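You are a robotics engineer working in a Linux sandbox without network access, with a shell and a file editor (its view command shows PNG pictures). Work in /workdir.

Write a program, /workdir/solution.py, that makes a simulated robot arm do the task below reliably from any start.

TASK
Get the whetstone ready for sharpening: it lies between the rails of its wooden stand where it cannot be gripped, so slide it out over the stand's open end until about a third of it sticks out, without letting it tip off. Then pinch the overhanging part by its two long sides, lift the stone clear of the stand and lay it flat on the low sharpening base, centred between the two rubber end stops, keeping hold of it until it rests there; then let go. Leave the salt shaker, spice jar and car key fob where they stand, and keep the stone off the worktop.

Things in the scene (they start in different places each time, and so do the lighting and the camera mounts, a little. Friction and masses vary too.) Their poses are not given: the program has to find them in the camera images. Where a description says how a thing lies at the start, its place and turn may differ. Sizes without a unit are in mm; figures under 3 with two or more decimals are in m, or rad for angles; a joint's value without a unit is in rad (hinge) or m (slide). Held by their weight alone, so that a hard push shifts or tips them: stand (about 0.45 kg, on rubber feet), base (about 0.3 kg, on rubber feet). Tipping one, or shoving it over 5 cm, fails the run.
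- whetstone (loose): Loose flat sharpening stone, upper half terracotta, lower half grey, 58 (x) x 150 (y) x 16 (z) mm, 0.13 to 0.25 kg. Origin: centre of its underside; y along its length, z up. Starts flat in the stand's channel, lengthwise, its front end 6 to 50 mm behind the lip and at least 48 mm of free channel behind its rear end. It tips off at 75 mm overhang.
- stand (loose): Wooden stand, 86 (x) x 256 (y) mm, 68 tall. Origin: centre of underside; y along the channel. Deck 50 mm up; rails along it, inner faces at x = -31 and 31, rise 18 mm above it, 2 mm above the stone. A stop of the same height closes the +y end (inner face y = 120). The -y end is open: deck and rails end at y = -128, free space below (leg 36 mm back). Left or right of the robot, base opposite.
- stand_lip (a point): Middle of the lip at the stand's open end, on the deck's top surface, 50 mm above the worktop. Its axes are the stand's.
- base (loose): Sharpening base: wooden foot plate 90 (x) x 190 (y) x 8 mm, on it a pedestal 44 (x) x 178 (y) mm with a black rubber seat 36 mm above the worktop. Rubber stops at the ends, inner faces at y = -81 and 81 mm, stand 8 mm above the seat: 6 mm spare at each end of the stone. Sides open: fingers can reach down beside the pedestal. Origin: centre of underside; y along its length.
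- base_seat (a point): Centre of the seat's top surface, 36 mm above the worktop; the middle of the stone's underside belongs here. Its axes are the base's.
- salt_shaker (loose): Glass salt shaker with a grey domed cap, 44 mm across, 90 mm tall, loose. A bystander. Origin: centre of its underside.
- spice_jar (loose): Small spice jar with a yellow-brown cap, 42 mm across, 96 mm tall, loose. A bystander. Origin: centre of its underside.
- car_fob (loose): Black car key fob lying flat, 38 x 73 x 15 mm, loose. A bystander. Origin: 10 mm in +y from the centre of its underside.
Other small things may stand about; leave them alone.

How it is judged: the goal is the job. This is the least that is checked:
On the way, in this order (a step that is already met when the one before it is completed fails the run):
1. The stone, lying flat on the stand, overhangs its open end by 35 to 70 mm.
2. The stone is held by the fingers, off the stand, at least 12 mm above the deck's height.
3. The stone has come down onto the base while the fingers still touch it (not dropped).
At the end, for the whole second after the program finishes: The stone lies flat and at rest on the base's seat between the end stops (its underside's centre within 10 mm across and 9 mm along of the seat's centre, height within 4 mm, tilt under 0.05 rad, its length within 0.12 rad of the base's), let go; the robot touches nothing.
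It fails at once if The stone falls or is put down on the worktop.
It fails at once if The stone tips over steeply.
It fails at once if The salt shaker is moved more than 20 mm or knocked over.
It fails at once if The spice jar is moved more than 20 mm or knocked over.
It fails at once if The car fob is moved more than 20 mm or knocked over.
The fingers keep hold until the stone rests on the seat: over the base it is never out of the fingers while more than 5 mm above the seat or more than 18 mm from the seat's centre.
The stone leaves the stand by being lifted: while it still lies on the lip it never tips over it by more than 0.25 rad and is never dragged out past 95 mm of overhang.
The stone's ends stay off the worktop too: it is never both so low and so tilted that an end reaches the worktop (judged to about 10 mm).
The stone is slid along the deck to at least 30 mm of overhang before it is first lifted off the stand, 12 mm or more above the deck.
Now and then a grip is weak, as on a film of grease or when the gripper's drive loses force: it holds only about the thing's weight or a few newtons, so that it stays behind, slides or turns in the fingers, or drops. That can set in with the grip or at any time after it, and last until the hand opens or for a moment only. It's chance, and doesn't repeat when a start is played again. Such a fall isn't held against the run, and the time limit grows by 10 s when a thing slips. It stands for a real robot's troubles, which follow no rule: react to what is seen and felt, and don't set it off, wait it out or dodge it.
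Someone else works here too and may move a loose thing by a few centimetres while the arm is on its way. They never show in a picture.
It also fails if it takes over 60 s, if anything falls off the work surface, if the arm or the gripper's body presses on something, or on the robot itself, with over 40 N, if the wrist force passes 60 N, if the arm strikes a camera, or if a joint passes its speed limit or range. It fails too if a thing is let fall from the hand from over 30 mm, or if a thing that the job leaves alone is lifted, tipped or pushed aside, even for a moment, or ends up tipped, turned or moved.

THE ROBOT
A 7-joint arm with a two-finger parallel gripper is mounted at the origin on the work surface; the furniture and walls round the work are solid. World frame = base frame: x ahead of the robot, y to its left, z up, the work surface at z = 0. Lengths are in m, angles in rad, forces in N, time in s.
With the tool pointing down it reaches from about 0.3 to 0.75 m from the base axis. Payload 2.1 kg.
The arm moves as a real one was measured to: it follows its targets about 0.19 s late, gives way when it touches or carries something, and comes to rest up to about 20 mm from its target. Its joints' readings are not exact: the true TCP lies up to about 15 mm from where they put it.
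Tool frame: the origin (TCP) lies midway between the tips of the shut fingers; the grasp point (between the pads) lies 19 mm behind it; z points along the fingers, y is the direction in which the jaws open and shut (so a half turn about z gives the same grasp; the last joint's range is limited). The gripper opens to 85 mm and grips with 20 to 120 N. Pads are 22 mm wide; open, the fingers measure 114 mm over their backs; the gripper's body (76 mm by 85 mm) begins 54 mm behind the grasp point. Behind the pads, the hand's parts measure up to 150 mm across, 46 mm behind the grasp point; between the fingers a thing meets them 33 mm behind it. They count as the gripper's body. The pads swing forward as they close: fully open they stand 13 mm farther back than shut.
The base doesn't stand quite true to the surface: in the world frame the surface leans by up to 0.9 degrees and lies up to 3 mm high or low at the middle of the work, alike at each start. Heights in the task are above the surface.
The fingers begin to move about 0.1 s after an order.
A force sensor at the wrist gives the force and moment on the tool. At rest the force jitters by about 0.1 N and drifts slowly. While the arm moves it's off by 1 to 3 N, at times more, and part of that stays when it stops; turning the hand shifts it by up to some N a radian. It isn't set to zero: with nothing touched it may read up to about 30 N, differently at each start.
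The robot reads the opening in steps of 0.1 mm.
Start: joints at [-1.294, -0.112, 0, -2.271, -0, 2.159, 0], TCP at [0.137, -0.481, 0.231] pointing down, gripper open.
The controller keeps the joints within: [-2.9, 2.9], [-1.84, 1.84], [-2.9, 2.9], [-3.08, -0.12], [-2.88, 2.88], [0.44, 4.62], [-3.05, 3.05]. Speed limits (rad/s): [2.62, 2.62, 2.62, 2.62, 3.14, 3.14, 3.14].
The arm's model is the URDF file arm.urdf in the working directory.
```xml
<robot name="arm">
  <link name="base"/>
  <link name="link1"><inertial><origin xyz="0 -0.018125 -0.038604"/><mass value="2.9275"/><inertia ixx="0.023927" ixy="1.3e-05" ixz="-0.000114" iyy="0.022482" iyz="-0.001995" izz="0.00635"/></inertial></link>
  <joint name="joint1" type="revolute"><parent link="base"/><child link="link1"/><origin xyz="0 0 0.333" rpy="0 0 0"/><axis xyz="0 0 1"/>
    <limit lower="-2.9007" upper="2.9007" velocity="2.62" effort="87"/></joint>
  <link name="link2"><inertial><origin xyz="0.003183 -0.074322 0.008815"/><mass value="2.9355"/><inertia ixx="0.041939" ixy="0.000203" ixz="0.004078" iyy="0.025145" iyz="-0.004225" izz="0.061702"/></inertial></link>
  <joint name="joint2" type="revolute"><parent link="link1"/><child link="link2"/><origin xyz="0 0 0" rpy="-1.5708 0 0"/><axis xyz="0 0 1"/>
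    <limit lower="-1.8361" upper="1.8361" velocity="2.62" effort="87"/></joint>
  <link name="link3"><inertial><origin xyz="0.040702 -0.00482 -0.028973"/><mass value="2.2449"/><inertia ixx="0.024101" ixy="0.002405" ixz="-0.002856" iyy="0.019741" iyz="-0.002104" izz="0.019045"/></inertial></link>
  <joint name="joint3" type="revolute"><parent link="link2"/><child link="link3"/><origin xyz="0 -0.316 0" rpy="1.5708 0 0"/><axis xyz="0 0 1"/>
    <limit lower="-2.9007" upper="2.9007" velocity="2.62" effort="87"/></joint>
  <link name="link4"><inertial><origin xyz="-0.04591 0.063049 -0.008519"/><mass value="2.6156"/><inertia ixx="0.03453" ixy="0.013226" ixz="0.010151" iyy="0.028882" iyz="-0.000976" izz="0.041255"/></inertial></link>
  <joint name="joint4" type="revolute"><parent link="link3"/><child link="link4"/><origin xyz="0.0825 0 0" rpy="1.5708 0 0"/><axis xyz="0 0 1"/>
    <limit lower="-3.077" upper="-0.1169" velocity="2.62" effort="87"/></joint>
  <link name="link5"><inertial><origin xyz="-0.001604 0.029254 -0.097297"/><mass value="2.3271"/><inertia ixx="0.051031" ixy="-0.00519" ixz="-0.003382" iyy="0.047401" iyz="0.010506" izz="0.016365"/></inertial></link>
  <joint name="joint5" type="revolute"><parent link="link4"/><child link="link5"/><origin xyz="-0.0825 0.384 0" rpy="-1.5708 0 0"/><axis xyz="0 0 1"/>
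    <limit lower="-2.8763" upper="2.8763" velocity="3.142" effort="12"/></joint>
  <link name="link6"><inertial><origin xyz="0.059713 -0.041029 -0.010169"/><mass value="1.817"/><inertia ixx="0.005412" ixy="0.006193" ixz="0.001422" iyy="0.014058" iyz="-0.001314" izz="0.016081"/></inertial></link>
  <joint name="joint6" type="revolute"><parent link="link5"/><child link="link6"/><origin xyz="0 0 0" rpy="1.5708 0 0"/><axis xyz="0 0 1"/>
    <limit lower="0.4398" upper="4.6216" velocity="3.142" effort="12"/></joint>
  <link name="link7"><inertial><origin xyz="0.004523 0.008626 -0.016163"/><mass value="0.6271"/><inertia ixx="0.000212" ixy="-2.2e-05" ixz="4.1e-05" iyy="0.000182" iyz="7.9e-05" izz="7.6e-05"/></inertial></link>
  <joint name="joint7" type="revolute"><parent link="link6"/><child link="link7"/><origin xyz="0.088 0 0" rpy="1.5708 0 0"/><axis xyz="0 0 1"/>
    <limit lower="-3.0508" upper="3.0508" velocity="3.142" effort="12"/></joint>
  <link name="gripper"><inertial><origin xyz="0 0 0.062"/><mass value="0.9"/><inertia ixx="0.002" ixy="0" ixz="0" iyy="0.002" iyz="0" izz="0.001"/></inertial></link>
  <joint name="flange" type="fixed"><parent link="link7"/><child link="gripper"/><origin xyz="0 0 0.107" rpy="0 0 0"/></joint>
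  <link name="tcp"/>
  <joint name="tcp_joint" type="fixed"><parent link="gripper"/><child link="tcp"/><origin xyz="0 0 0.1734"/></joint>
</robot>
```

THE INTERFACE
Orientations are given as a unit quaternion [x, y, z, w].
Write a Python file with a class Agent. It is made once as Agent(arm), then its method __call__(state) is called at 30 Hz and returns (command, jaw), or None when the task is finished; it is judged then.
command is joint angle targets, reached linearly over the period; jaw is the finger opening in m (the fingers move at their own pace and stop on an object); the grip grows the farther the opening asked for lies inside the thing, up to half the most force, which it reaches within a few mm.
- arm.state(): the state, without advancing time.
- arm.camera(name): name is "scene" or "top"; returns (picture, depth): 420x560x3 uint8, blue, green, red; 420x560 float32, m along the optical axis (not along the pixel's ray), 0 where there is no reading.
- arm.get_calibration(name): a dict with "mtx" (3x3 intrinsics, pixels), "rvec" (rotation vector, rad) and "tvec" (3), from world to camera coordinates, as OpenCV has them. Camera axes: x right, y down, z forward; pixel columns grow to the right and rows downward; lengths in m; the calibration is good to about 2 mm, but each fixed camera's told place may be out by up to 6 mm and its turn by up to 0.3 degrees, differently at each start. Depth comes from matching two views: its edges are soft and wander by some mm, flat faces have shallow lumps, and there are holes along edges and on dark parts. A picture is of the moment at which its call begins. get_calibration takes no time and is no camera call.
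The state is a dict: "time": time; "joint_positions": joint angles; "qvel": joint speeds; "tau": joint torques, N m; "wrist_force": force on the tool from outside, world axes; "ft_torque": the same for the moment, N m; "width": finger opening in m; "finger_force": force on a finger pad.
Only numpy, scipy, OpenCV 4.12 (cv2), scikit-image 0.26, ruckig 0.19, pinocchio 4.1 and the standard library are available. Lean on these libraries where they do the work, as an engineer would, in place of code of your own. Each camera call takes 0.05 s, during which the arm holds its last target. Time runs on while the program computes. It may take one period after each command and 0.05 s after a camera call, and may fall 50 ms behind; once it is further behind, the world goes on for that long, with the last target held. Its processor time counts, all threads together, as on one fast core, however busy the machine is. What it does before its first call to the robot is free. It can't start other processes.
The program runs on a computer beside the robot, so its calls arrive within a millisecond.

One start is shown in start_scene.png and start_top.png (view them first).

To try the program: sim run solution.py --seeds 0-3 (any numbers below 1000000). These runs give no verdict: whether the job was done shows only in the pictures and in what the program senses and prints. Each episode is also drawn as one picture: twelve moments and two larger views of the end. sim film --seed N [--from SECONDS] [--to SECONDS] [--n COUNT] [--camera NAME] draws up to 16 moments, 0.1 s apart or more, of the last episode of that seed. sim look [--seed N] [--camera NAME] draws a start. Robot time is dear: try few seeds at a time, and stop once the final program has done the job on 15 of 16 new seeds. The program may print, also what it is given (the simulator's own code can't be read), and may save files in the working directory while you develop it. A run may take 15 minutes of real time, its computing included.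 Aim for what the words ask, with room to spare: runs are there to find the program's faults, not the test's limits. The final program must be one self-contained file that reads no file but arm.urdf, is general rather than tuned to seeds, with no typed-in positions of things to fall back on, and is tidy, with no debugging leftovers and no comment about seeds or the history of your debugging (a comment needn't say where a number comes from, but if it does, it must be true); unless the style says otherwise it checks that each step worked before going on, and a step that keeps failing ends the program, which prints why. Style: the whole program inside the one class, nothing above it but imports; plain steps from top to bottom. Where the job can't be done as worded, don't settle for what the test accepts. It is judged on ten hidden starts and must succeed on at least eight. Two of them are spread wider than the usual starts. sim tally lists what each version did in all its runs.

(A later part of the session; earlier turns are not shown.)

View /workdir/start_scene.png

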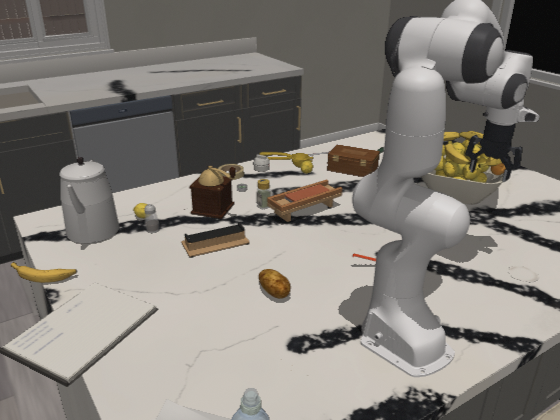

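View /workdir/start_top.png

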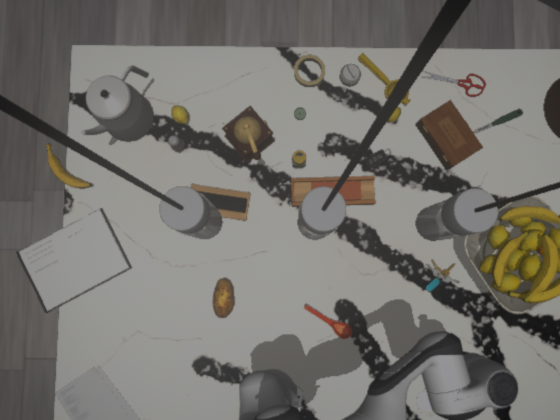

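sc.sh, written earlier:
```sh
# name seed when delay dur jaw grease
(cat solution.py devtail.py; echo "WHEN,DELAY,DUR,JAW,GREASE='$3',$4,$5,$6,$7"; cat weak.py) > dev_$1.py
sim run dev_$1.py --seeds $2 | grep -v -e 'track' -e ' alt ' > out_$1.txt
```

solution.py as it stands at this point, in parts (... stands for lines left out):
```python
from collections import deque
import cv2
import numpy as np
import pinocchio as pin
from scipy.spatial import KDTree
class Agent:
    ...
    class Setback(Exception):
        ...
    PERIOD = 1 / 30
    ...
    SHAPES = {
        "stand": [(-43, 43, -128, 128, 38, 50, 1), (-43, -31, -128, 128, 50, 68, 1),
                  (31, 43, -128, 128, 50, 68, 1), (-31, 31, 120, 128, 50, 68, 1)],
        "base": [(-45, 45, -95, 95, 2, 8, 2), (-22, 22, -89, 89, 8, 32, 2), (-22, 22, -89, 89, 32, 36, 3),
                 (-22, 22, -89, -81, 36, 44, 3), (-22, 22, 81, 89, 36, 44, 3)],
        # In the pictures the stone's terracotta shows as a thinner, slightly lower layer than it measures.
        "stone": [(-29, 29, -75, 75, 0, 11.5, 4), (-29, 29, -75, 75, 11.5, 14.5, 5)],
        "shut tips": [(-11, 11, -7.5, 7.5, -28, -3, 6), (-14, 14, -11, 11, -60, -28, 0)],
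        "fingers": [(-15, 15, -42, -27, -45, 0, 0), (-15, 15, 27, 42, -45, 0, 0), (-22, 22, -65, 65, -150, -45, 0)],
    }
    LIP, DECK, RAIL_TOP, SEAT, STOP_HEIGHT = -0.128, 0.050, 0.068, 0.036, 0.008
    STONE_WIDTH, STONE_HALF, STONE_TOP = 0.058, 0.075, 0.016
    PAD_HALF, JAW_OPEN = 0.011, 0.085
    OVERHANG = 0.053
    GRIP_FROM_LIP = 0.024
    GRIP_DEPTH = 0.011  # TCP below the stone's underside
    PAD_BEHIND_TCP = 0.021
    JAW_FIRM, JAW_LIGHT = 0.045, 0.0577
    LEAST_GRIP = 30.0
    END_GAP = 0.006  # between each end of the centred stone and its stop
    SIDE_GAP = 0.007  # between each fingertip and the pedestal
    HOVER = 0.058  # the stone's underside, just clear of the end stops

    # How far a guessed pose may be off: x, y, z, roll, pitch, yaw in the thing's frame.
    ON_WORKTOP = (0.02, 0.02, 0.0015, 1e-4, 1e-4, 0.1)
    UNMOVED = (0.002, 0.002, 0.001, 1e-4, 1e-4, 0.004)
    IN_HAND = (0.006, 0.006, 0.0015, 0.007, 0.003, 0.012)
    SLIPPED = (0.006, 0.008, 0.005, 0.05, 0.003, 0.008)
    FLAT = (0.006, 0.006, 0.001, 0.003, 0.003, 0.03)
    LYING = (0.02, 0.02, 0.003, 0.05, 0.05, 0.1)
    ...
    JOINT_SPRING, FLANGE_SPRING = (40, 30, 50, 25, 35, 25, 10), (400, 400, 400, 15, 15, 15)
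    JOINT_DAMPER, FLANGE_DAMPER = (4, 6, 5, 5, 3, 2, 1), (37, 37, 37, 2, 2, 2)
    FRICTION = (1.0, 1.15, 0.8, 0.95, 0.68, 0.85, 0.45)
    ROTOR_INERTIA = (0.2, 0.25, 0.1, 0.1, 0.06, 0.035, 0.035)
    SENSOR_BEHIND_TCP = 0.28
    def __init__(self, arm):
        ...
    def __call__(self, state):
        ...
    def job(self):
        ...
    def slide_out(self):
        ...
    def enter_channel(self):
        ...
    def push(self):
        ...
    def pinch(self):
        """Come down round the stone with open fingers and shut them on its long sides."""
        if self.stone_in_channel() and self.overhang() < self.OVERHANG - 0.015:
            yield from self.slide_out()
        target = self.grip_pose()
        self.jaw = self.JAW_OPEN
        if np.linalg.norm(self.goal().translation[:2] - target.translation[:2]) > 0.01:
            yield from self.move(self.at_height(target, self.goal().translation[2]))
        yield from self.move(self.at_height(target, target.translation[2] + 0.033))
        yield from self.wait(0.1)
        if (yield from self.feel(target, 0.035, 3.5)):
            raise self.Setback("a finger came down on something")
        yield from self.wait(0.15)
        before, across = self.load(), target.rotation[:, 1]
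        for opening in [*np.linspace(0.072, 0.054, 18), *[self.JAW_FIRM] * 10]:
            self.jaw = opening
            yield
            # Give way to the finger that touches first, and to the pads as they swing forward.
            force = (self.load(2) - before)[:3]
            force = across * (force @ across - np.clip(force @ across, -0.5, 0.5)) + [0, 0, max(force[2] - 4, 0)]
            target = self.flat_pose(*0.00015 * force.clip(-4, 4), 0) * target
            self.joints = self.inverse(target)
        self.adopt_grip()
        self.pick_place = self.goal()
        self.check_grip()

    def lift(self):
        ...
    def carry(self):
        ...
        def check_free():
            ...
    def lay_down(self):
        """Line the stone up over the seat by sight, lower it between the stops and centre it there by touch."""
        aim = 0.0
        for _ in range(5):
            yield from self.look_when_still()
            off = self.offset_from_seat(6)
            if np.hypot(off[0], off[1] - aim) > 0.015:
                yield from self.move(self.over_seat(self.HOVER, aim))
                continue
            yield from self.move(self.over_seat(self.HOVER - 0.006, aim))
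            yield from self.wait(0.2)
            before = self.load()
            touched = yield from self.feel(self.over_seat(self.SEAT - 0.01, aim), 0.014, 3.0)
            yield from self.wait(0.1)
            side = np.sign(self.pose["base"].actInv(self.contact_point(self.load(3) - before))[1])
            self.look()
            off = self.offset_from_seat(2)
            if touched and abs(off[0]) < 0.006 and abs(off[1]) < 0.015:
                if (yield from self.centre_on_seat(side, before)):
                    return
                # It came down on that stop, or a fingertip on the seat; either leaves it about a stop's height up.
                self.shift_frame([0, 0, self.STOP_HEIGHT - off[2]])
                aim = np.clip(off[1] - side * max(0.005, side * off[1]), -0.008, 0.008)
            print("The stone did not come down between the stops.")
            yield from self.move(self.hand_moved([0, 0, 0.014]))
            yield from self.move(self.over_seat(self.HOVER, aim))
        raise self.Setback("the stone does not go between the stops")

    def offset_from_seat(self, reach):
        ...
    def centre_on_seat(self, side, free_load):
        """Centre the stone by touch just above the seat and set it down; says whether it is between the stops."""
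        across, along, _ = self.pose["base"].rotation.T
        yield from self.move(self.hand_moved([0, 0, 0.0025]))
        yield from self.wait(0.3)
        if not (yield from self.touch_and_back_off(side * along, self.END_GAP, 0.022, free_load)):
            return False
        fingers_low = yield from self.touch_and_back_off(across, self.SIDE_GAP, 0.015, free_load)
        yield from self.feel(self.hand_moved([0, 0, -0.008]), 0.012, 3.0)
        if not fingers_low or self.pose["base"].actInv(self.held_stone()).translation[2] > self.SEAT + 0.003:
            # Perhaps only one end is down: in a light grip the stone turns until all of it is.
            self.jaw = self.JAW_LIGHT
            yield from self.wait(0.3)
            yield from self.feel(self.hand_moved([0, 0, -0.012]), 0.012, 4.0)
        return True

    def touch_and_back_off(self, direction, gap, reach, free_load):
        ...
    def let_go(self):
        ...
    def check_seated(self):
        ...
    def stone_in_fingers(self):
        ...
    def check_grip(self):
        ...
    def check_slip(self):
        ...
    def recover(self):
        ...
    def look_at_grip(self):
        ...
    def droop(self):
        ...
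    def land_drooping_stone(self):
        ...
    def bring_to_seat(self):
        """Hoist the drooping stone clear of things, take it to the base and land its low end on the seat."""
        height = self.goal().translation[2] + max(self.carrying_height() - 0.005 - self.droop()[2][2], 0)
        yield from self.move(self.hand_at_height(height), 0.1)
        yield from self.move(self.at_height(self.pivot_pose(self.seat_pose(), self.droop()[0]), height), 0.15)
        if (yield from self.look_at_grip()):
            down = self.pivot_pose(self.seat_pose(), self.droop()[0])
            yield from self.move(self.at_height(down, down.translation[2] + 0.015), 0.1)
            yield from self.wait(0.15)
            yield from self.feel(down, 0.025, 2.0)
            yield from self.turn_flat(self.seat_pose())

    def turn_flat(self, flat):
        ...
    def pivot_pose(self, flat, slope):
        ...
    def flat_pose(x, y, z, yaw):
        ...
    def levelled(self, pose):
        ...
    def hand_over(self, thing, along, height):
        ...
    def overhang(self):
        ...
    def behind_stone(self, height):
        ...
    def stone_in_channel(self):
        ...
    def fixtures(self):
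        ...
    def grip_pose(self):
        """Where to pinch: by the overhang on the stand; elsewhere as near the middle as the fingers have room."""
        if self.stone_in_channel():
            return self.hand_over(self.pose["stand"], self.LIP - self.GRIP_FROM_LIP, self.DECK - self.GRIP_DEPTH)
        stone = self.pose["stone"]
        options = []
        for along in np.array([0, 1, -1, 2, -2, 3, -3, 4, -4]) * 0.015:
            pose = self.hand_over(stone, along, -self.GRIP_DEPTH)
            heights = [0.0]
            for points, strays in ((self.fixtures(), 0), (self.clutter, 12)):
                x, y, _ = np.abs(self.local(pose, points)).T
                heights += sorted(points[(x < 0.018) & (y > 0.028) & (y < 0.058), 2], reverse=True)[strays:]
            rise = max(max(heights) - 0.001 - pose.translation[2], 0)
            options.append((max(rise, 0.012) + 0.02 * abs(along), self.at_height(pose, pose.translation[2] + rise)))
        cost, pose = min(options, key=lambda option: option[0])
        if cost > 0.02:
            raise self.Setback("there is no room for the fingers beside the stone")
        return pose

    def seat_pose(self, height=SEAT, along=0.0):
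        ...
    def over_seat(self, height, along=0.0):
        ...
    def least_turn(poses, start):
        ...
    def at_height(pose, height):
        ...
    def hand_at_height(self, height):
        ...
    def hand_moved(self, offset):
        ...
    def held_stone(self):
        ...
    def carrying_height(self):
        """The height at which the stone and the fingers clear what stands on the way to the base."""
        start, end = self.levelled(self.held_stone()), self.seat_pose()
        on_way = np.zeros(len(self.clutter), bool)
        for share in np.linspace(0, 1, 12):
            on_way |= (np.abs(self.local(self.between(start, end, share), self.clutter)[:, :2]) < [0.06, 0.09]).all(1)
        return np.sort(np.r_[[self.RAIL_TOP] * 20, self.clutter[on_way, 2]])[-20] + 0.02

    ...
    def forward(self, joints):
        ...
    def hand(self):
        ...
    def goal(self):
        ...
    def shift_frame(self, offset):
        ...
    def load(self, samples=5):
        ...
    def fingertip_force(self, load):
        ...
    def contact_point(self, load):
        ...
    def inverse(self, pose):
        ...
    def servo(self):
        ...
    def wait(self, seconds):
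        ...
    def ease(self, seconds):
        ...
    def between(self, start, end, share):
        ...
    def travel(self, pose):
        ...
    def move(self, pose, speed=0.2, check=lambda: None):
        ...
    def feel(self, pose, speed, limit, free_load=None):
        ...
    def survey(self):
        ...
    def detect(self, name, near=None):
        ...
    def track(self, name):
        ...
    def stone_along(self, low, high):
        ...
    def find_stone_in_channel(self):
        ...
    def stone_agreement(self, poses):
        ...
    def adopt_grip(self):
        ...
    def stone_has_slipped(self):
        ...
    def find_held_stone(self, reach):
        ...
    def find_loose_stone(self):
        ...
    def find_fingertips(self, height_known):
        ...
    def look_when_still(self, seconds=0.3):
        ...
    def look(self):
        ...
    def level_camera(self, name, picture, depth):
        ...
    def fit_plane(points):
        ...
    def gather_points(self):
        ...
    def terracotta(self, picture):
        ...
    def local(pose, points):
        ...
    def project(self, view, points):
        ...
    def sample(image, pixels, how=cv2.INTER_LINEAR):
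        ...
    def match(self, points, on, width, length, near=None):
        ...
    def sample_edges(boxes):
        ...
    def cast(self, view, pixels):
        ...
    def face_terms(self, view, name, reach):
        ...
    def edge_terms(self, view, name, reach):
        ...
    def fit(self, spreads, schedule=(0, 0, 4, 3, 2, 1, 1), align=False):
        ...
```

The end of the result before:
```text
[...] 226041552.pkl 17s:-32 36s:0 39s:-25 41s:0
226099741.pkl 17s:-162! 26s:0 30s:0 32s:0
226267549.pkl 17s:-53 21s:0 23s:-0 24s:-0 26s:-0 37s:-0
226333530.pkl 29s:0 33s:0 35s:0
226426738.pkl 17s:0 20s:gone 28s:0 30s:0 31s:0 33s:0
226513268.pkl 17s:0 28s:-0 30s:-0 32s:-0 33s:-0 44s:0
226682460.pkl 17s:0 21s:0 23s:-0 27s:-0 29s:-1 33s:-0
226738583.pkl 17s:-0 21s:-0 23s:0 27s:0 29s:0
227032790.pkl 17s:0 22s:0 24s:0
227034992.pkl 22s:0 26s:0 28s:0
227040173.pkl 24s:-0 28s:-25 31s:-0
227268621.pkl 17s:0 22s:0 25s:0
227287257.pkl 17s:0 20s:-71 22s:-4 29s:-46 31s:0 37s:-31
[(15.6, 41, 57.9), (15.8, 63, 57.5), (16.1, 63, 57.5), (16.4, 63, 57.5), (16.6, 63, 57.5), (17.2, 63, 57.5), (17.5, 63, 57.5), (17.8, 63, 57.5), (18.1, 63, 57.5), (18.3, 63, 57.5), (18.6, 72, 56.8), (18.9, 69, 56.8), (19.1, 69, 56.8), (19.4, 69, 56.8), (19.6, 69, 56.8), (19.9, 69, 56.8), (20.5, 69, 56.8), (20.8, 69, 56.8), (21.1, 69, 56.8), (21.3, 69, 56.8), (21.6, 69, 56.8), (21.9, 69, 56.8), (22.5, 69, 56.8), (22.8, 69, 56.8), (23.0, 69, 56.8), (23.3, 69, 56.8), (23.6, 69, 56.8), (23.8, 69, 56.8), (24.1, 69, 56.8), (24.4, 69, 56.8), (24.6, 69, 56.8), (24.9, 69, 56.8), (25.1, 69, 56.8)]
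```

```bash
cd /workdir && cat sc.sh; cat > tap.py <<'EOF'

_C = Agent
class Agent(_C):
    def touch_and_back_off(self, direction, gap, reach, free_load):
        p = self.hand().translation
        r = yield from _C.touch_and_back_off(self, direction, gap, reach, free_load)
        print(round(self.state["time"], 1), "probe", gap, r, "net shift", round(1e3 * (self.hand().translation - p) @ direction, 1))
        return r
    def offset_from_seat(self, reach):
        r = _C.offset_from_seat(self, reach)
        print(round(self.state["time"], 1), "off", r * 1e3, "rpy", 1e3 * pin.rpy.matrixToRpy(self.pose["base"].actInv(self.held_stone()).rotation))
        return r
EOF
cat > hb.py <<'EOF'

_D = Agent
class Agent(_D):
    def lay_down(self):
        if not hasattr(self, "once"):
            self.once = True
            self.shift_frame([0, 0, 0.005])
        yield from _D.lay_down(self)
EOF
cat > tl.py <<'EOF'

_D = Agent
class Agent(_D):
    def carry(self):
        # the program believes the stone is 0.07 rad more level than it is
        if not hasattr(self, "once"):
            self.once = True
            yield from self.move(self.hand_moved([0, 0, 0.03]))
            pad = np.array([0, 0, -self.PAD_BEHIND_TCP]); pinched = self.grip.actInv(pad)
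            turn = self.grip.rotation @ pin.rpy.rpyToMatrix(0.07, 0, 0)
            self.grip = pin.SE3(turn, pad - turn @ pinched)
        yield from _D.carry(self)
EOF
cat solution.py devtail.py tap.py away.py hb.py > dev.py; rm -f data/away_*; sim run dev.py --seeds 102 | cut -c1-200
cat solution.py devtail.py tap.py away.py tl.py > dev.py; sim run dev.py --seeds 101-102 | cut -c1-200
```

```text
# name seed when delay dur jaw grease
(cat solution.py devtail.py; echo "WHEN,DELAY,DUR,JAW,GREASE='$3',$4,$5,$6,$7"; cat weak.py) > dev_$1.py
sim run dev_$1.py --seeds $2 | grep -v -e 'track' -e ' alt ' > out_$1.txt
seed 102: ran (39.94 s, 1.77 s of it while the program computed)
  peaks (forces smoothed over 0.04 s; joint_speed as a share of its limit): {'wrist_N': 7.31, 'joint_speed': 0.58}; upsets: ['base was moved 26 mm at 2.0 s']
  printed:
    The stone overhangs the lip by 52 mm.
    20.3 off [ 0.9  0.1 23.8] rpy [ 7.5 -2.9  2.3]
    21.9 off [ 2.  -2.7  9.2] rpy [-0.4 -3.2  4.2]
    25.4 probe 0.006 False net shift 1.6
    The stone did not come down between the stops.
    26.9 off [ 0.8  1.8 22.3] rpy [-0.2  0.2 10.3]
    29.2 off [1.4 3.  0.7] rpy [ 0.7 -4.5  6.3]
    31.6 probe 0.006 True net shift 2.9
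    32.6 probe 0.007 True net shift -5.4
    The stone lies on the base, 1.5 mm across and -1.1 mm along from the seat's centre.
    clear view [-0.2 -0.2 37.9] 0.028
    data/r_227470431.pkl
seed 102 drawn, picture: /workdir/pics/film_55_102.png
1 run
seed 101: ran (38.2 s, 1.47 s of it while the program computed)
  peaks (forces smoothed over 0.04 s; joint_speed as a share of its limit): {'wrist_N': 6.51, 'joint_speed': 0.62}
  printed:
    The stone overhangs the lip by 50 mm.
    22.6 off [-10.4  -3.6  16.7] rpy [-14.3  -0.1  16.6]
    24.9 off [3.8 3.  3.5] rpy [-8.4 -1.3 16.9]
    27.0 probe 0.006 True net shift 2.1
    29.1 probe 0.007 False net shift 0.9
    The stone lies on the base, 5.0 mm across and -1.0 mm along from the seat's centre.
    clear view [ 8.2 -1.7 37.4] 0.03
    data/r_227517247.pkl
seed 102: stopped at 60.00 s: out of time (60.0 s, 3.05 s of it while the program computed)
  peaks (forces smoothed over 0.04 s; joint_speed as a share of its limit): {'wrist_N': 16.42, 'joint_speed': 0.58}; upsets: ['base was moved 26 mm at 2.0 s']
  printed:
    The stone overhangs the lip by 52 mm.
    Setback: the stone has slipped in the fingers.
    34.2 off [-2.4  1.5 21.4] rpy [-8.4  0.9 -3. ]
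    36.4 off [-0.   0.3  3.7] rpy [-1.1 -0.5 -3.6]
    38.6 probe 0.006 True net shift 0.9
    40.4 probe 0.007 True net shift 7.8
    Setback: the stone is not on the middle of the seat.
    53.4 off [-3.9  4.4 21.9] rpy [  3.3   0.6 -19.8]
    55.6 off [ 0.8 -3.7  0.7] rpy [ 8.5 -1.7 -9.5]
    58.0 probe 0.006 True net shift 2.7
    data/r_227532851.pkl
seed 101 drawn, picture: /workdir/pics/film_57_101.png
seed 102 drawn, picture: /workdir/pics/film_57_102.png
2 run
```

```bash
cd /workdir && cat > an4.py <<'EOF'
import pickle,numpy as np,cv2,pinocchio as pin,sys
np.set_printoptions(precision=1,suppress=True,linewidth=170)
log,shots=pickle.load(open(sys.argv[1],'rb'))
ims=[]
for sh in shots[4:]:
    t=sh['state']['time']
    P=pin.SE3(sh['cams']['scene']);p=P.actInv(sh['before']['base'][:3,3]+[0,0,.04]);K=np.array(sh['scene_cal']['mtx']);c=(K@p)[:2]/p[2]
    im=cv2.resize(cv2.getRectSubPix(sh['scene'][0][0],(80,56),tuple(map(float,c))),None,fx=6,fy=6,interpolation=cv2.INTER_CUBIC);cv2.putText(im,f'{t:.1f}',(5,25),0,.8,(0,255,0),2);ims.append(im)
    for n,p,_ in sh['fits']:
        if n==['stone']:
            b=pin.SE3(p['base']);r=b.actInv(pin.SE3(p['stone']))
            print(round(t,1),b.translation*1e3,round(1e3*pin.rpy.matrixToRpy(b.rotation)[2]),r.translation*1e3,1e3*pin.rpy.matrixToRpy(r.rotation))
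while len(ims)%3: ims.append(ims[0]*0)
cv2.imwrite('m.png',np.vstack([np.hstack(ims[i:i+3]) for i in range(0,len(ims),3)]))
np.set_printoptions(precision=2)
for st,h,g,j in log[::2]:
    if float(sys.argv[2])<st['time']<float(sys.argv[3]): print(round(st['time'],2),h[:3,3]*1e3,np.array(st['wrist_force']),np.array(st['ft_torque']),round(st['width']*1e3,1),round(st['finger_force']))
EOF
python3 an4.py data/r_227532851.pkl 38.4 43.3
```

View /workdir/m.png

```text
20.8 [ 514.7 -165.1   -3.3] 46 [ 3.6 -1.1 58.3] [-108.3   -1.2    4.2]
21.6 [ 514.7 -165.1   -3.3] 46 [ 2.9 -0.3 58.1] [-96.2  -2.7  10.4]
26.1 [ 512.3 -160.5   -1.1] 48 [ 3.   3.5 38.3] [ 0.8 12.8 57.5]
26.1 [ 512.3 -160.5   -1.1] 48 [ 2.6  3.3 38.6] [-1.7 15.6 54.6]
31.7 [ 512.3 -160.5   -1.1] 48 [ 1.   4.6 55.6] [43.   2.5 61.5]
34.2 [ 513.4 -160.    -0.4] 48 [-2.1  1.1 57.2] [-8.4  0.9 -0.2]
36.4 [ 513.7 -160.4   -0.6] 51 [ 0.4 -0.4 38.8] [-1.1 -0.5 -3.3]
43.5 [ 512.9 -160.7   -1.2] 52 [ 9.3 -2.1 37. ] [ -0.1   0.6 -15. ]
46.1 [ 512.4 -160.6   -1.1] 52 [ 8.3 -1.  38.1] [ -2.    4.9 -13.8]
46.1 [ 512.4 -160.6   -1.1] 52 [ 8.4 -1.1 38. ] [ -1.9   6.5 -13.6]
53.4 [ 512.7 -160.3   -0.8] 54 [-3.3  4.6 58.5] [  3.3   0.6 -21.1]
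55.6 [ 513.2 -160.1   -0.2] 53 [-0.  -3.5 36.6] [  8.5  -1.7 -11. ]
38.42 [ 513.63 -160.99   30.8 ] [ 5.77 -4.56 -2.33] [-0.04 -0.05  0.03] 56.8 64
38.48 [ 513.68 -160.95   30.83] [ 5.73 -4.31 -2.33] [ 0.02 -0.06  0.02] 56.8 64
38.55 [ 513.67 -160.95   30.82] [ 5.73 -4.15 -2.47] [ 0.04 -0.06  0.02] 56.8 64
38.62 [ 513.66 -160.96   30.8 ] [ 5.4  -3.94 -2.48] [ 0.04 -0.07  0.02] 56.8 64
38.68 [ 513.68 -160.96   30.8 ] [ 5.39 -3.96 -2.34] [ 0.02 -0.04  0.03] 56.8 64
38.75 [ 514.24 -160.84   30.78] [ 4.95 -4.42 -2.35] [ 0.03 -0.05  0.02] 56.8 64
38.82 [ 515.21 -160.76   30.78] [ 5.84 -4.79 -2.46] [ 0.02 -0.07  0.02] 56.8 64
38.88 [ 516.16 -160.8    30.76] [ 6.15 -4.21 -2.4 ] [ 0.02 -0.06  0.03] 56.8 64
38.95 [ 516.99 -160.86   30.69] [ 5.92 -4.31 -2.53] [ 0.04 -0.07  0.03] 56.8 64
39.02 [ 517.74 -160.84   30.56] [ 6.01 -4.48 -2.29] [ 0.03 -0.06  0.01] 56.8 64
39.08 [ 518.5  -160.82   30.48] [ 5.22 -4.36 -2.57] [ 0.02 -0.07  0.02] 56.8 64
39.15 [ 519.31 -160.84   30.48] [ 5.43 -4.6  -2.16] [ 0.01 -0.07  0.02] 56.8 64
39.22 [ 520.15 -160.84   30.52] [ 5.79 -4.32 -1.9 ] [ 0.01 -0.07  0.02] 56.8 64
39.28 [ 520.99 -160.75   30.54] [ 5.57 -4.56 -2.07] [ 0.02 -0.06  0.02] 56.8 64
39.35 [ 521.83 -160.62   30.51] [ 5.86 -4.25 -1.95] [ 0.03 -0.07  0.03] 56.8 64
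39.42 [ 522.65 -160.52   30.43] [ 5.69 -4.32 -2.  ] [ 0.03 -0.07  0.01] 56.8 64
39.48 [ 523.45 -160.5    30.38] [ 5.34 -4.28 -2.25] [ 0.03 -0.06  0.01] 56.8 64
39.55 [ 524.2  -160.54   30.38] [ 5.54 -4.14 -2.02] [ 0.03 -0.05  0.02] 56.8 64
39.62 [ 524.97 -160.57   30.42] [ 5.59 -4.23 -2.06] [ 0.02 -0.05  0.02] 56.8 64
39.68 [ 525.79 -160.51   30.43] [ 5.67 -4.21 -1.9 ] [ 0.   -0.06  0.01] 56.8 64
39.75 [ 526.67 -160.35   30.37] [ 5.58 -3.98 -1.8 ] [0.01 0.05 0.02] 56.8 64
39.82 [ 527.23 -160.24   30.32] [ 4.32 -4.06 -0.4 ] [-0.02  0.33  0.04] 56.8 64
39.88 [ 527.52 -160.34   30.4 ] [ 6.72 -4.54 -1.68] [-0.05 -0.16  0.03] 56.8 64
39.95 [ 527.22 -160.38   30.34] [ 6.74 -4.41 -1.9 ] [ 0.02 -0.2   0.02] 56.8 64
40.02 [ 526.07 -160.32   30.3 ] [ 6.78 -4.58 -1.65] [ 0.01 -0.19  0.02] 56.8 64
40.08 [ 524.51 -160.08   30.28] [ 6.32 -4.46 -1.84] [ 0.01 -0.18  0.01] 56.8 64
40.15 [ 522.89 -159.93   30.26] [ 6.34 -4.17 -1.47] [ 0.01 -0.18  0.01] 56.8 65
40.22 [ 521.73 -159.92   30.24] [ 5.91 -4.31 -1.87] [ 0.02 -0.15  0.03] 56.8 65
40.28 [ 521.43 -159.93   30.22] [ 6.15 -4.49 -1.58] [ 0.02 -0.17  0.02] 56.8 65
40.35 [ 521.43 -159.93   30.23] [ 6.04 -4.35 -1.45] [ 0.01 -0.18  0.01] 56.8 65
40.42 [ 521.4  -159.93   30.23] [ 6.34 -4.39 -1.47] [ 0.01 -0.21  0.03] 56.8 65
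40.48 [ 521.36 -159.93   30.22] [ 6.44 -4.22 -1.66] [ 0.02 -0.19  0.01] 56.8 65
40.55 [ 521.27 -159.98   30.15] [ 6.73 -3.65 -0.99] [ 0.26 -0.3  -0.01] 56.8 65
40.62 [ 521.36 -159.87   30.1 ] [ 5.62 -3.6   0.86] [0.09 0.08 0.02] 56.8 66
40.68 [ 521.37 -159.85   30.08] [ 5.62 -3.72  1.77] [0.13 0.17 0.  ] 56.8 66
40.75 [ 521.38 -159.86   30.07] [ 5.31 -3.71  2.3 ] [ 0.17  0.29 -0.  ] 56.8 66
40.82 [ 521.39 -159.94   30.1 ] [ 5.39 -3.1   2.63] [ 0.4   0.3  -0.03] 56.8 67
40.88 [ 520.76 -160.25   29.91] [ 6.39 -4.12 -1.82] [ 0.07 -0.17  0.02] 57.7 15
40.95 [ 520.36 -160.48   29.83] [ 6.68 -3.98 -1.73] [ 0.14 -0.19  0.01] 57.8 14
41.02 [ 520.37 -160.47   29.87] [ 6.28 -4.24 -1.82] [ 0.07 -0.16  0.02] 57.8 14
41.08 [ 520.33 -160.47   29.85] [ 6.47 -4.19 -1.55] [ 0.1  -0.15  0.01] 57.8 14
41.15 [ 520.3  -160.54   29.77] [ 6.16 -3.49 -0.68] [ 0.25 -0.2  -0.01] 57.8 15
41.22 [ 520.4  -160.47   29.67] [ 5.28 -3.96  1.09] [0.1  0.16 0.03] 57.8 15
41.28 [ 520.45 -160.42   29.68] [ 4.92 -4.74  1.44] [-0.06  0.34  0.03] 57.8 15
41.35 [ 520.48 -160.46   29.62] [ 4.61 -4.28  3.14] [-0.    0.49  0.03] 57.8 16
41.42 [ 520.54 -160.49   29.58] [ 3.48 -4.29  4.62] [0.08 0.83 0.01] 57.8 16
41.48 [ 520.47 -160.63   29.71] [ 4.73 -3.47  1.  ] [ 0.35  0.27 -0.01] 57.8 11
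41.55 [ 520.22 -160.89   29.83] [ 5.69 -4.99 -0.67] [ 0.01 -0.07  0.03] 61.6 0
41.62 [ 520.12 -160.99   29.83] [ 5.67 -4.76 -0.68] [ 0.   -0.06  0.03] 65.5 0
41.68 [ 520.12 -160.99   29.83] [ 5.79 -4.35 -0.99] [ 0.02 -0.07  0.02] 69.5 0
41.75 [ 520.12 -160.99   29.83] [ 5.98 -4.26 -0.83] [ 0.04 -0.07  0.01] 73.5 0
41.82 [ 520.12 -160.99   29.82] [ 5.96 -4.56 -0.7 ] [ 0.03 -0.05  0.03] 77.5 0
41.88 [ 520.11 -160.99   29.82] [ 5.71 -4.84 -0.7 ] [ 0.01 -0.07  0.01] 79.8 0
41.95 [ 520.11 -160.98   29.82] [ 5.73 -4.63 -0.7 ] [ 0.01 -0.06  0.01] 79.8 0
42.02 [ 520.11 -160.99   29.82] [ 5.75 -4.35 -1.12] [ 0.02 -0.06  0.02] 79.8 0
42.08 [ 520.1  -160.99   29.81] [ 6.04 -4.26 -0.95] [ 0.03 -0.08  0.03] 79.8 0
42.15 [ 520.11 -160.97   29.85] [ 6.02 -4.8  -1.2 ] [ 0.02 -0.07  0.01] 79.8 0
42.22 [ 520.06 -160.9    30.72] [ 6.33 -4.84 -1.17] [ 0.04 -0.07  0.01] 79.8 0
42.28 [ 520.15 -161.15   33.79] [ 6.1  -4.44 -1.6 ] [ 0.04 -0.05  0.01] 79.8 0
42.35 [ 520.48 -161.47   39.6 ] [ 5.43 -5.56 -1.99] [ 0.02 -0.05  0.01] 79.8 0
42.42 [ 520.62 -161.33   47.97] [ 5.09 -4.83 -2.08] [ 0.02 -0.06  0.02] 79.8 0
42.48 [ 520.68 -161.04   58.43] [ 4.99 -4.71 -1.92] [ 0.04 -0.05  0.02] 79.8 0
42.55 [ 520.88 -160.95   70.3 ] [ 6.25 -4.31 -1.33] [ 0.02 -0.06  0.03] 79.8 0
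42.62 [ 520.86 -160.9    82.5 ] [ 6.22 -4.09 -1.05] [ 0.02 -0.06  0.03] 79.8 0
42.68 [ 520.36 -160.71   94.13] [ 5.08 -5.17 -0.8 ] [ 0.02 -0.06  0.02] 79.8 0
42.75 [ 519.81 -160.54  104.68] [ 4.71 -4.89 -1.32] [ 0.02 -0.05  0.02] 79.8 0
42.82 [ 519.54 -160.56  113.72] [ 5.25 -3.98 -0.67] [ 0.02 -0.04  0.02] 79.8 0
42.88 [ 519.41 -160.67  120.74] [ 5.76 -4.43 -0.52] [ 0.02 -0.05  0.02] 79.8 0
42.95 [ 519.21 -160.76  125.44] [ 6.14 -4.56 -0.  ] [ 0.02 -0.07  0.03] 79.8 0
43.02 [ 519.02 -160.79  127.87] [ 5.5  -4.13 -0.5 ] [ 0.01 -0.06  0.03] 79.8 0
43.08 [ 518.94 -160.75  128.54] [ 5.84 -3.97 -0.49] [ 0.04 -0.06  0.01] 79.8 0
43.15 [ 518.91 -160.74  128.54] [ 5.71 -4.01 -1.21] [ 0.05 -0.05  0.02] 79.8 0
43.22 [ 519.13 -160.76  128.75] [ 5.83 -3.99 -1.08] [ 0.03 -0.07  0.01] 79.8 0
```

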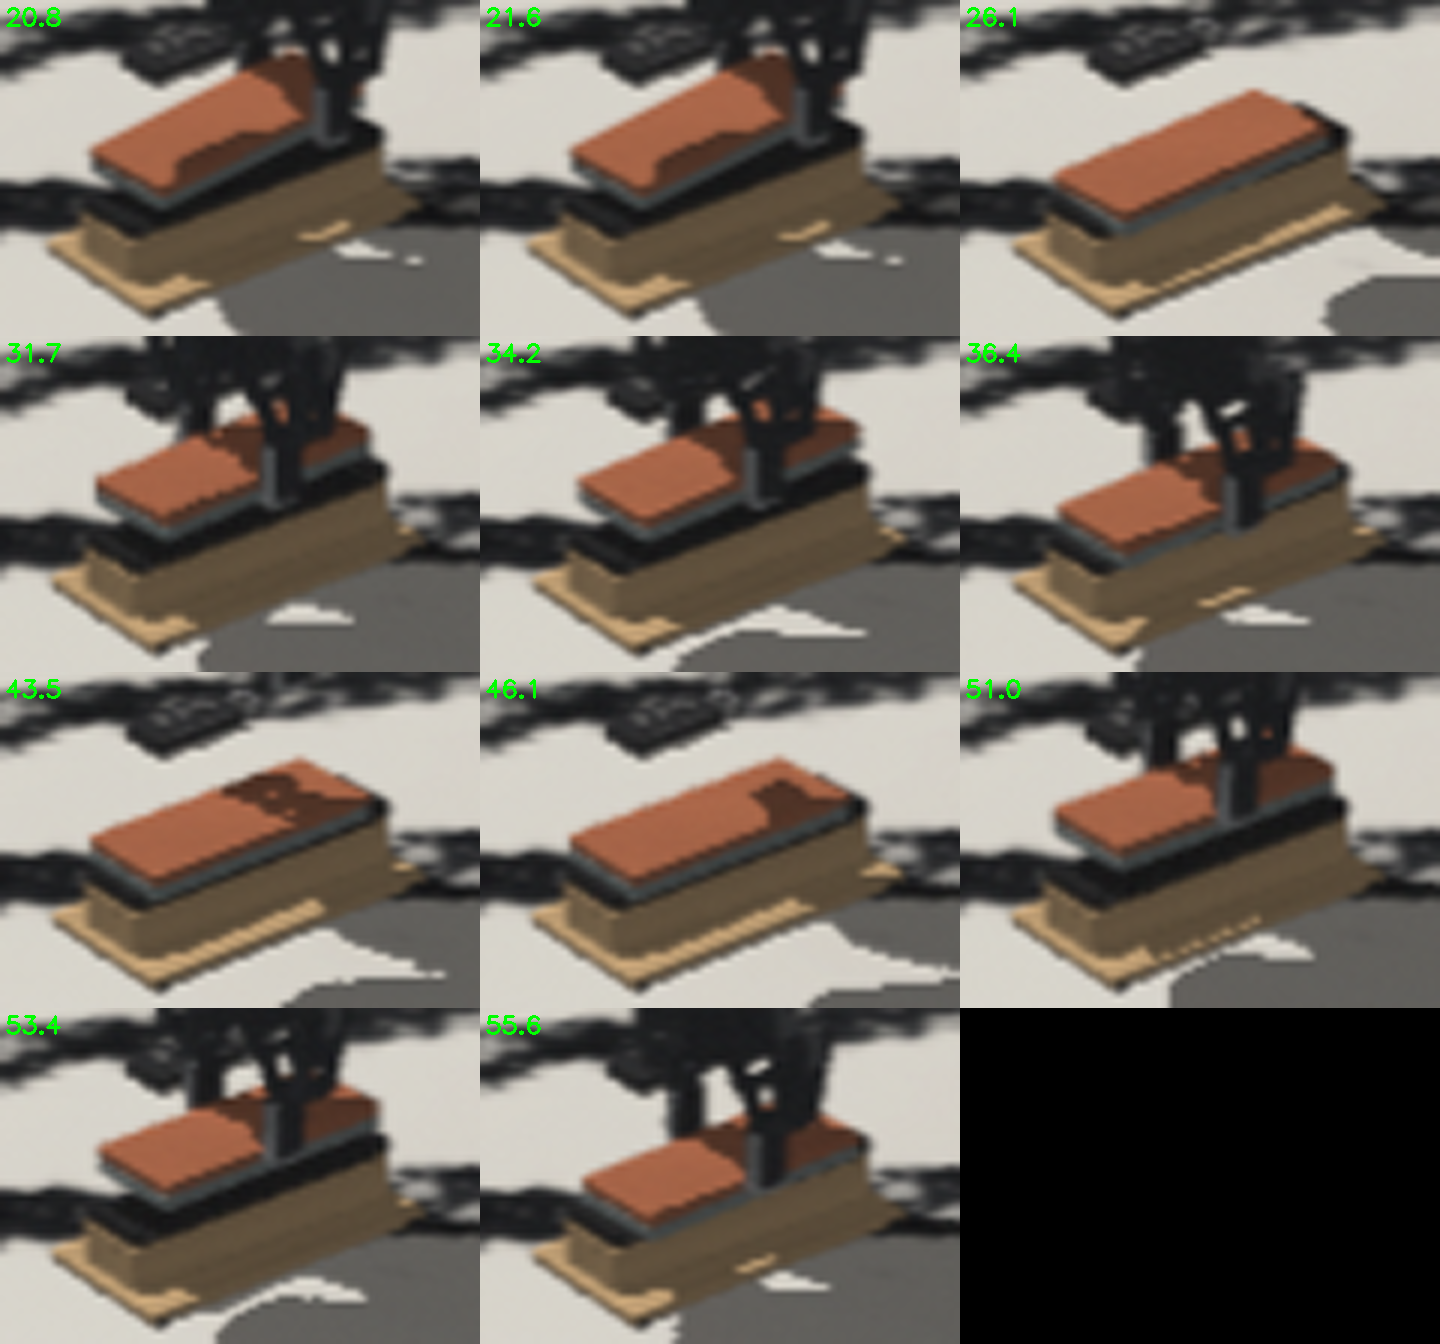

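```bash
cd /workdir && cat > e3.py <<'EOF'
exec(open('ed.py').read())
rep("GRIP_DEPTH = 0.011","GRIP_DEPTH = 0.016")
rep("PAD_BEHIND_TCP = 0.021","PAD_BEHIND_TCP = 0.025")
rep("HOVER = 0.058","HOVER = 0.060")
rep("target.translation[2] + 0.033","target.translation[2] + 0.038")
rep("[-20] + 0.02\n","[-20] + 0.025\n")
rep("self.carrying_height() - 0.005 -","self.carrying_height() - 0.01 -")
rep('''            options.append((max(rise, 0.012) + 0.02 * abs(along), self.at_height(pose, pose.translation[2] + rise)))
''','''            cost = max(rise - self.GRIP_DEPTH, 0.001) + 0.02 * abs(along)
            options.append((cost, self.at_height(pose, pose.translation[2] + rise)))
''')
rep("if cost > 0.02:","if cost > 0.009:")
rep('''        fingers_low = yield from self.touch_and_back_off(across, self.SIDE_GAP, 0.015, free_load)
''','''        fingers_low = self.grip.inverse().translation[2] < 0.003 - self.GRIP_DEPTH
        if fingers_low:
            fingers_low = yield from self.touch_and_back_off(across, self.SIDE_GAP, 0.015, free_load)
''')
rep('''(-15, 15, -42, -27, -45, 0, 0)''','''(-15, 15, -42, -27, -45, 0, 0)''')
rep('''self.STOP_HEIGHT - off[2]''','''self.STOP_HEIGHT + 0.001 - off[2]''') if 0 else None
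rep("yield from self.move(self.hand_moved([0, 0, 0.014]))","yield from self.move(self.hand_moved([0, 0, 0.012]))") if 0 else None
save()
EOF
python3 e3.py; awk 'length>120{print FILENAME": "FNR": "length}' solution.py
rm -f data/away_*; cat solution.py devtail.py tap.py away.py tl.py > dev.py; sim run dev.py --seeds 101-102 | cut -c1-200;  cat solution.py devtail.py tap.py away.py > dev.py; sim run dev.py --seeds 104-105 | cut -c1-200
```

```text
seed 101: ran (36.93 s, 1.46 s of it while the program computed)
  peaks (forces smoothed over 0.04 s; joint_speed as a share of its limit): {'wrist_N': 6.69, 'joint_speed': 0.62}
  printed:
    The stone overhangs the lip by 53 mm.
    22.7 off [-6.9 -0.2 19.5] rpy [-12.3  -0.7  17.2]
    25.1 off [1.9 2.4 3.2] rpy [-5.7 -1.1 11. ]
    27.2 probe 0.006 True net shift 3.2
    28.2 probe 0.007 True net shift -4.7
    The stone lies on the base, -0.7 mm across and -2.6 mm along from the seat's centre.
    clear view [ 0.8 -2.6 38. ] 0.039
    data/r_227625021.pkl
seed 102: ran (54.68 s, 2.41 s of it while the program computed)
  peaks (forces smoothed over 0.04 s; joint_speed as a share of its limit): {'wrist_N': 8.06, 'joint_speed': 0.58}; upsets: ['base was moved 26 mm at 2.0 s']
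  printed:
    The stone overhangs the lip by 52 mm.
    21.0 off [ 0.9  2.  20.2] rpy [-12.1  -1.7  28.4]
    22.6 off [ 3.9 -2.9 10.1] rpy [-6.8 -2.7 16.6]
    25.9 probe 0.006 True net shift 13.7
    28.0 probe 0.007 False net shift -0.3
    Setback: the stone is not on the middle of the seat.
    42.3 off [-6.8  1.7 24.3] rpy [ 14.1   0.4 -25. ]
    44.7 off [-0.4 -1.7  1.1] rpy [-2.3 -3.  -6.3]
    46.8 probe 0.006 True net shift -0.8
    The stone lies on the base, 3.4 mm across and -3.1 mm along from the seat's centre.
    clear view [ 3.6 -3.1 37.1] 0.009
    data/r_227640022.pkl
seed 101 drawn, picture: /workdir/pics/film_59_101.png
seed 102 drawn, picture: /workdir/pics/film_59_102.png
2 run
seed 104: ran (55.15 s, 2.55 s of it while the program computed)
  peaks (forces smoothed over 0.04 s; joint_speed as a share of its limit): {'wrist_N': 6.55, 'joint_speed': 0.57}
  printed:
    The stone overhangs the lip by 52 mm.
    Setback: the grip has lost its force.
    28.2 off [ 4.7  9.1 23.6] rpy [  3.2  -3.7 -12.8]
    30.2 off [ 1.2 -2.9  6.5] rpy [ 1.8 -4.   1.1]
    33.8 probe 0.006 False net shift -0.0
    The stone did not come down between the stops.
    35.2 off [-2.1  5.1 23.2] rpy [-0.2 -2.3 -9.6]
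    37.3 off [ 0.1 -3.6  6.9] rpy [ 4.  -2.9 -5.7]
    40.9 probe 0.006 False net shift -0.3
    The stone did not come down between the stops.
    42.3 off [ 0.9  5.5 22.8] rpy [ 1.3 -2.1 -8.3]
    44.8 off [-0.3 -1.8 -0.8] rpy [ 4.1 -3.9 29.5]
    46.4 probe 0.006 True net shift -4.7
    47.8 probe 0.007 True net shift 0.0
    The stone lies on the base, -0.1 mm across and -1.5 mm along from the seat's centre.
    clear view [ 1.6 -2.4 37.3] -0.011
    data/r_227705716.pkl
seed 105: ran (34.66 s, 1.69 s of it while the program computed)
  peaks (forces smoothed over 0.04 s; joint_speed as a share of its limit): {'wrist_N': 6.94, 'joint_speed': 0.6}; upsets: ['base was moved 29 mm at 18.6 s']
  printed:
    The stone overhangs the lip by 52 mm.
    20.9 off [-18.9 -12.5  26.5] rpy [-2.8 -4.  -0.1]
    22.1 off [-1.3 -0.6 24.7] rpy [-13.9  -4.5   0.5]
    24.4 off [-1.   1.1  2.8] rpy [-2.7 -3.3  2.8]
    26.3 probe 0.006 True net shift -2.9
    27.2 probe 0.007 True net shift -5.7
    The stone lies on the base, -3.3 mm across and -2.1 mm along from the seat's centre.
    clear view [-3.5  1.2 39.6] 0.046
    data/r_227696841.pkl
seed 104 drawn, picture: /workdir/pics/film_61_104.png
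seed 105 drawn, picture: /workdir/pics/film_61_105.png
2 run
```

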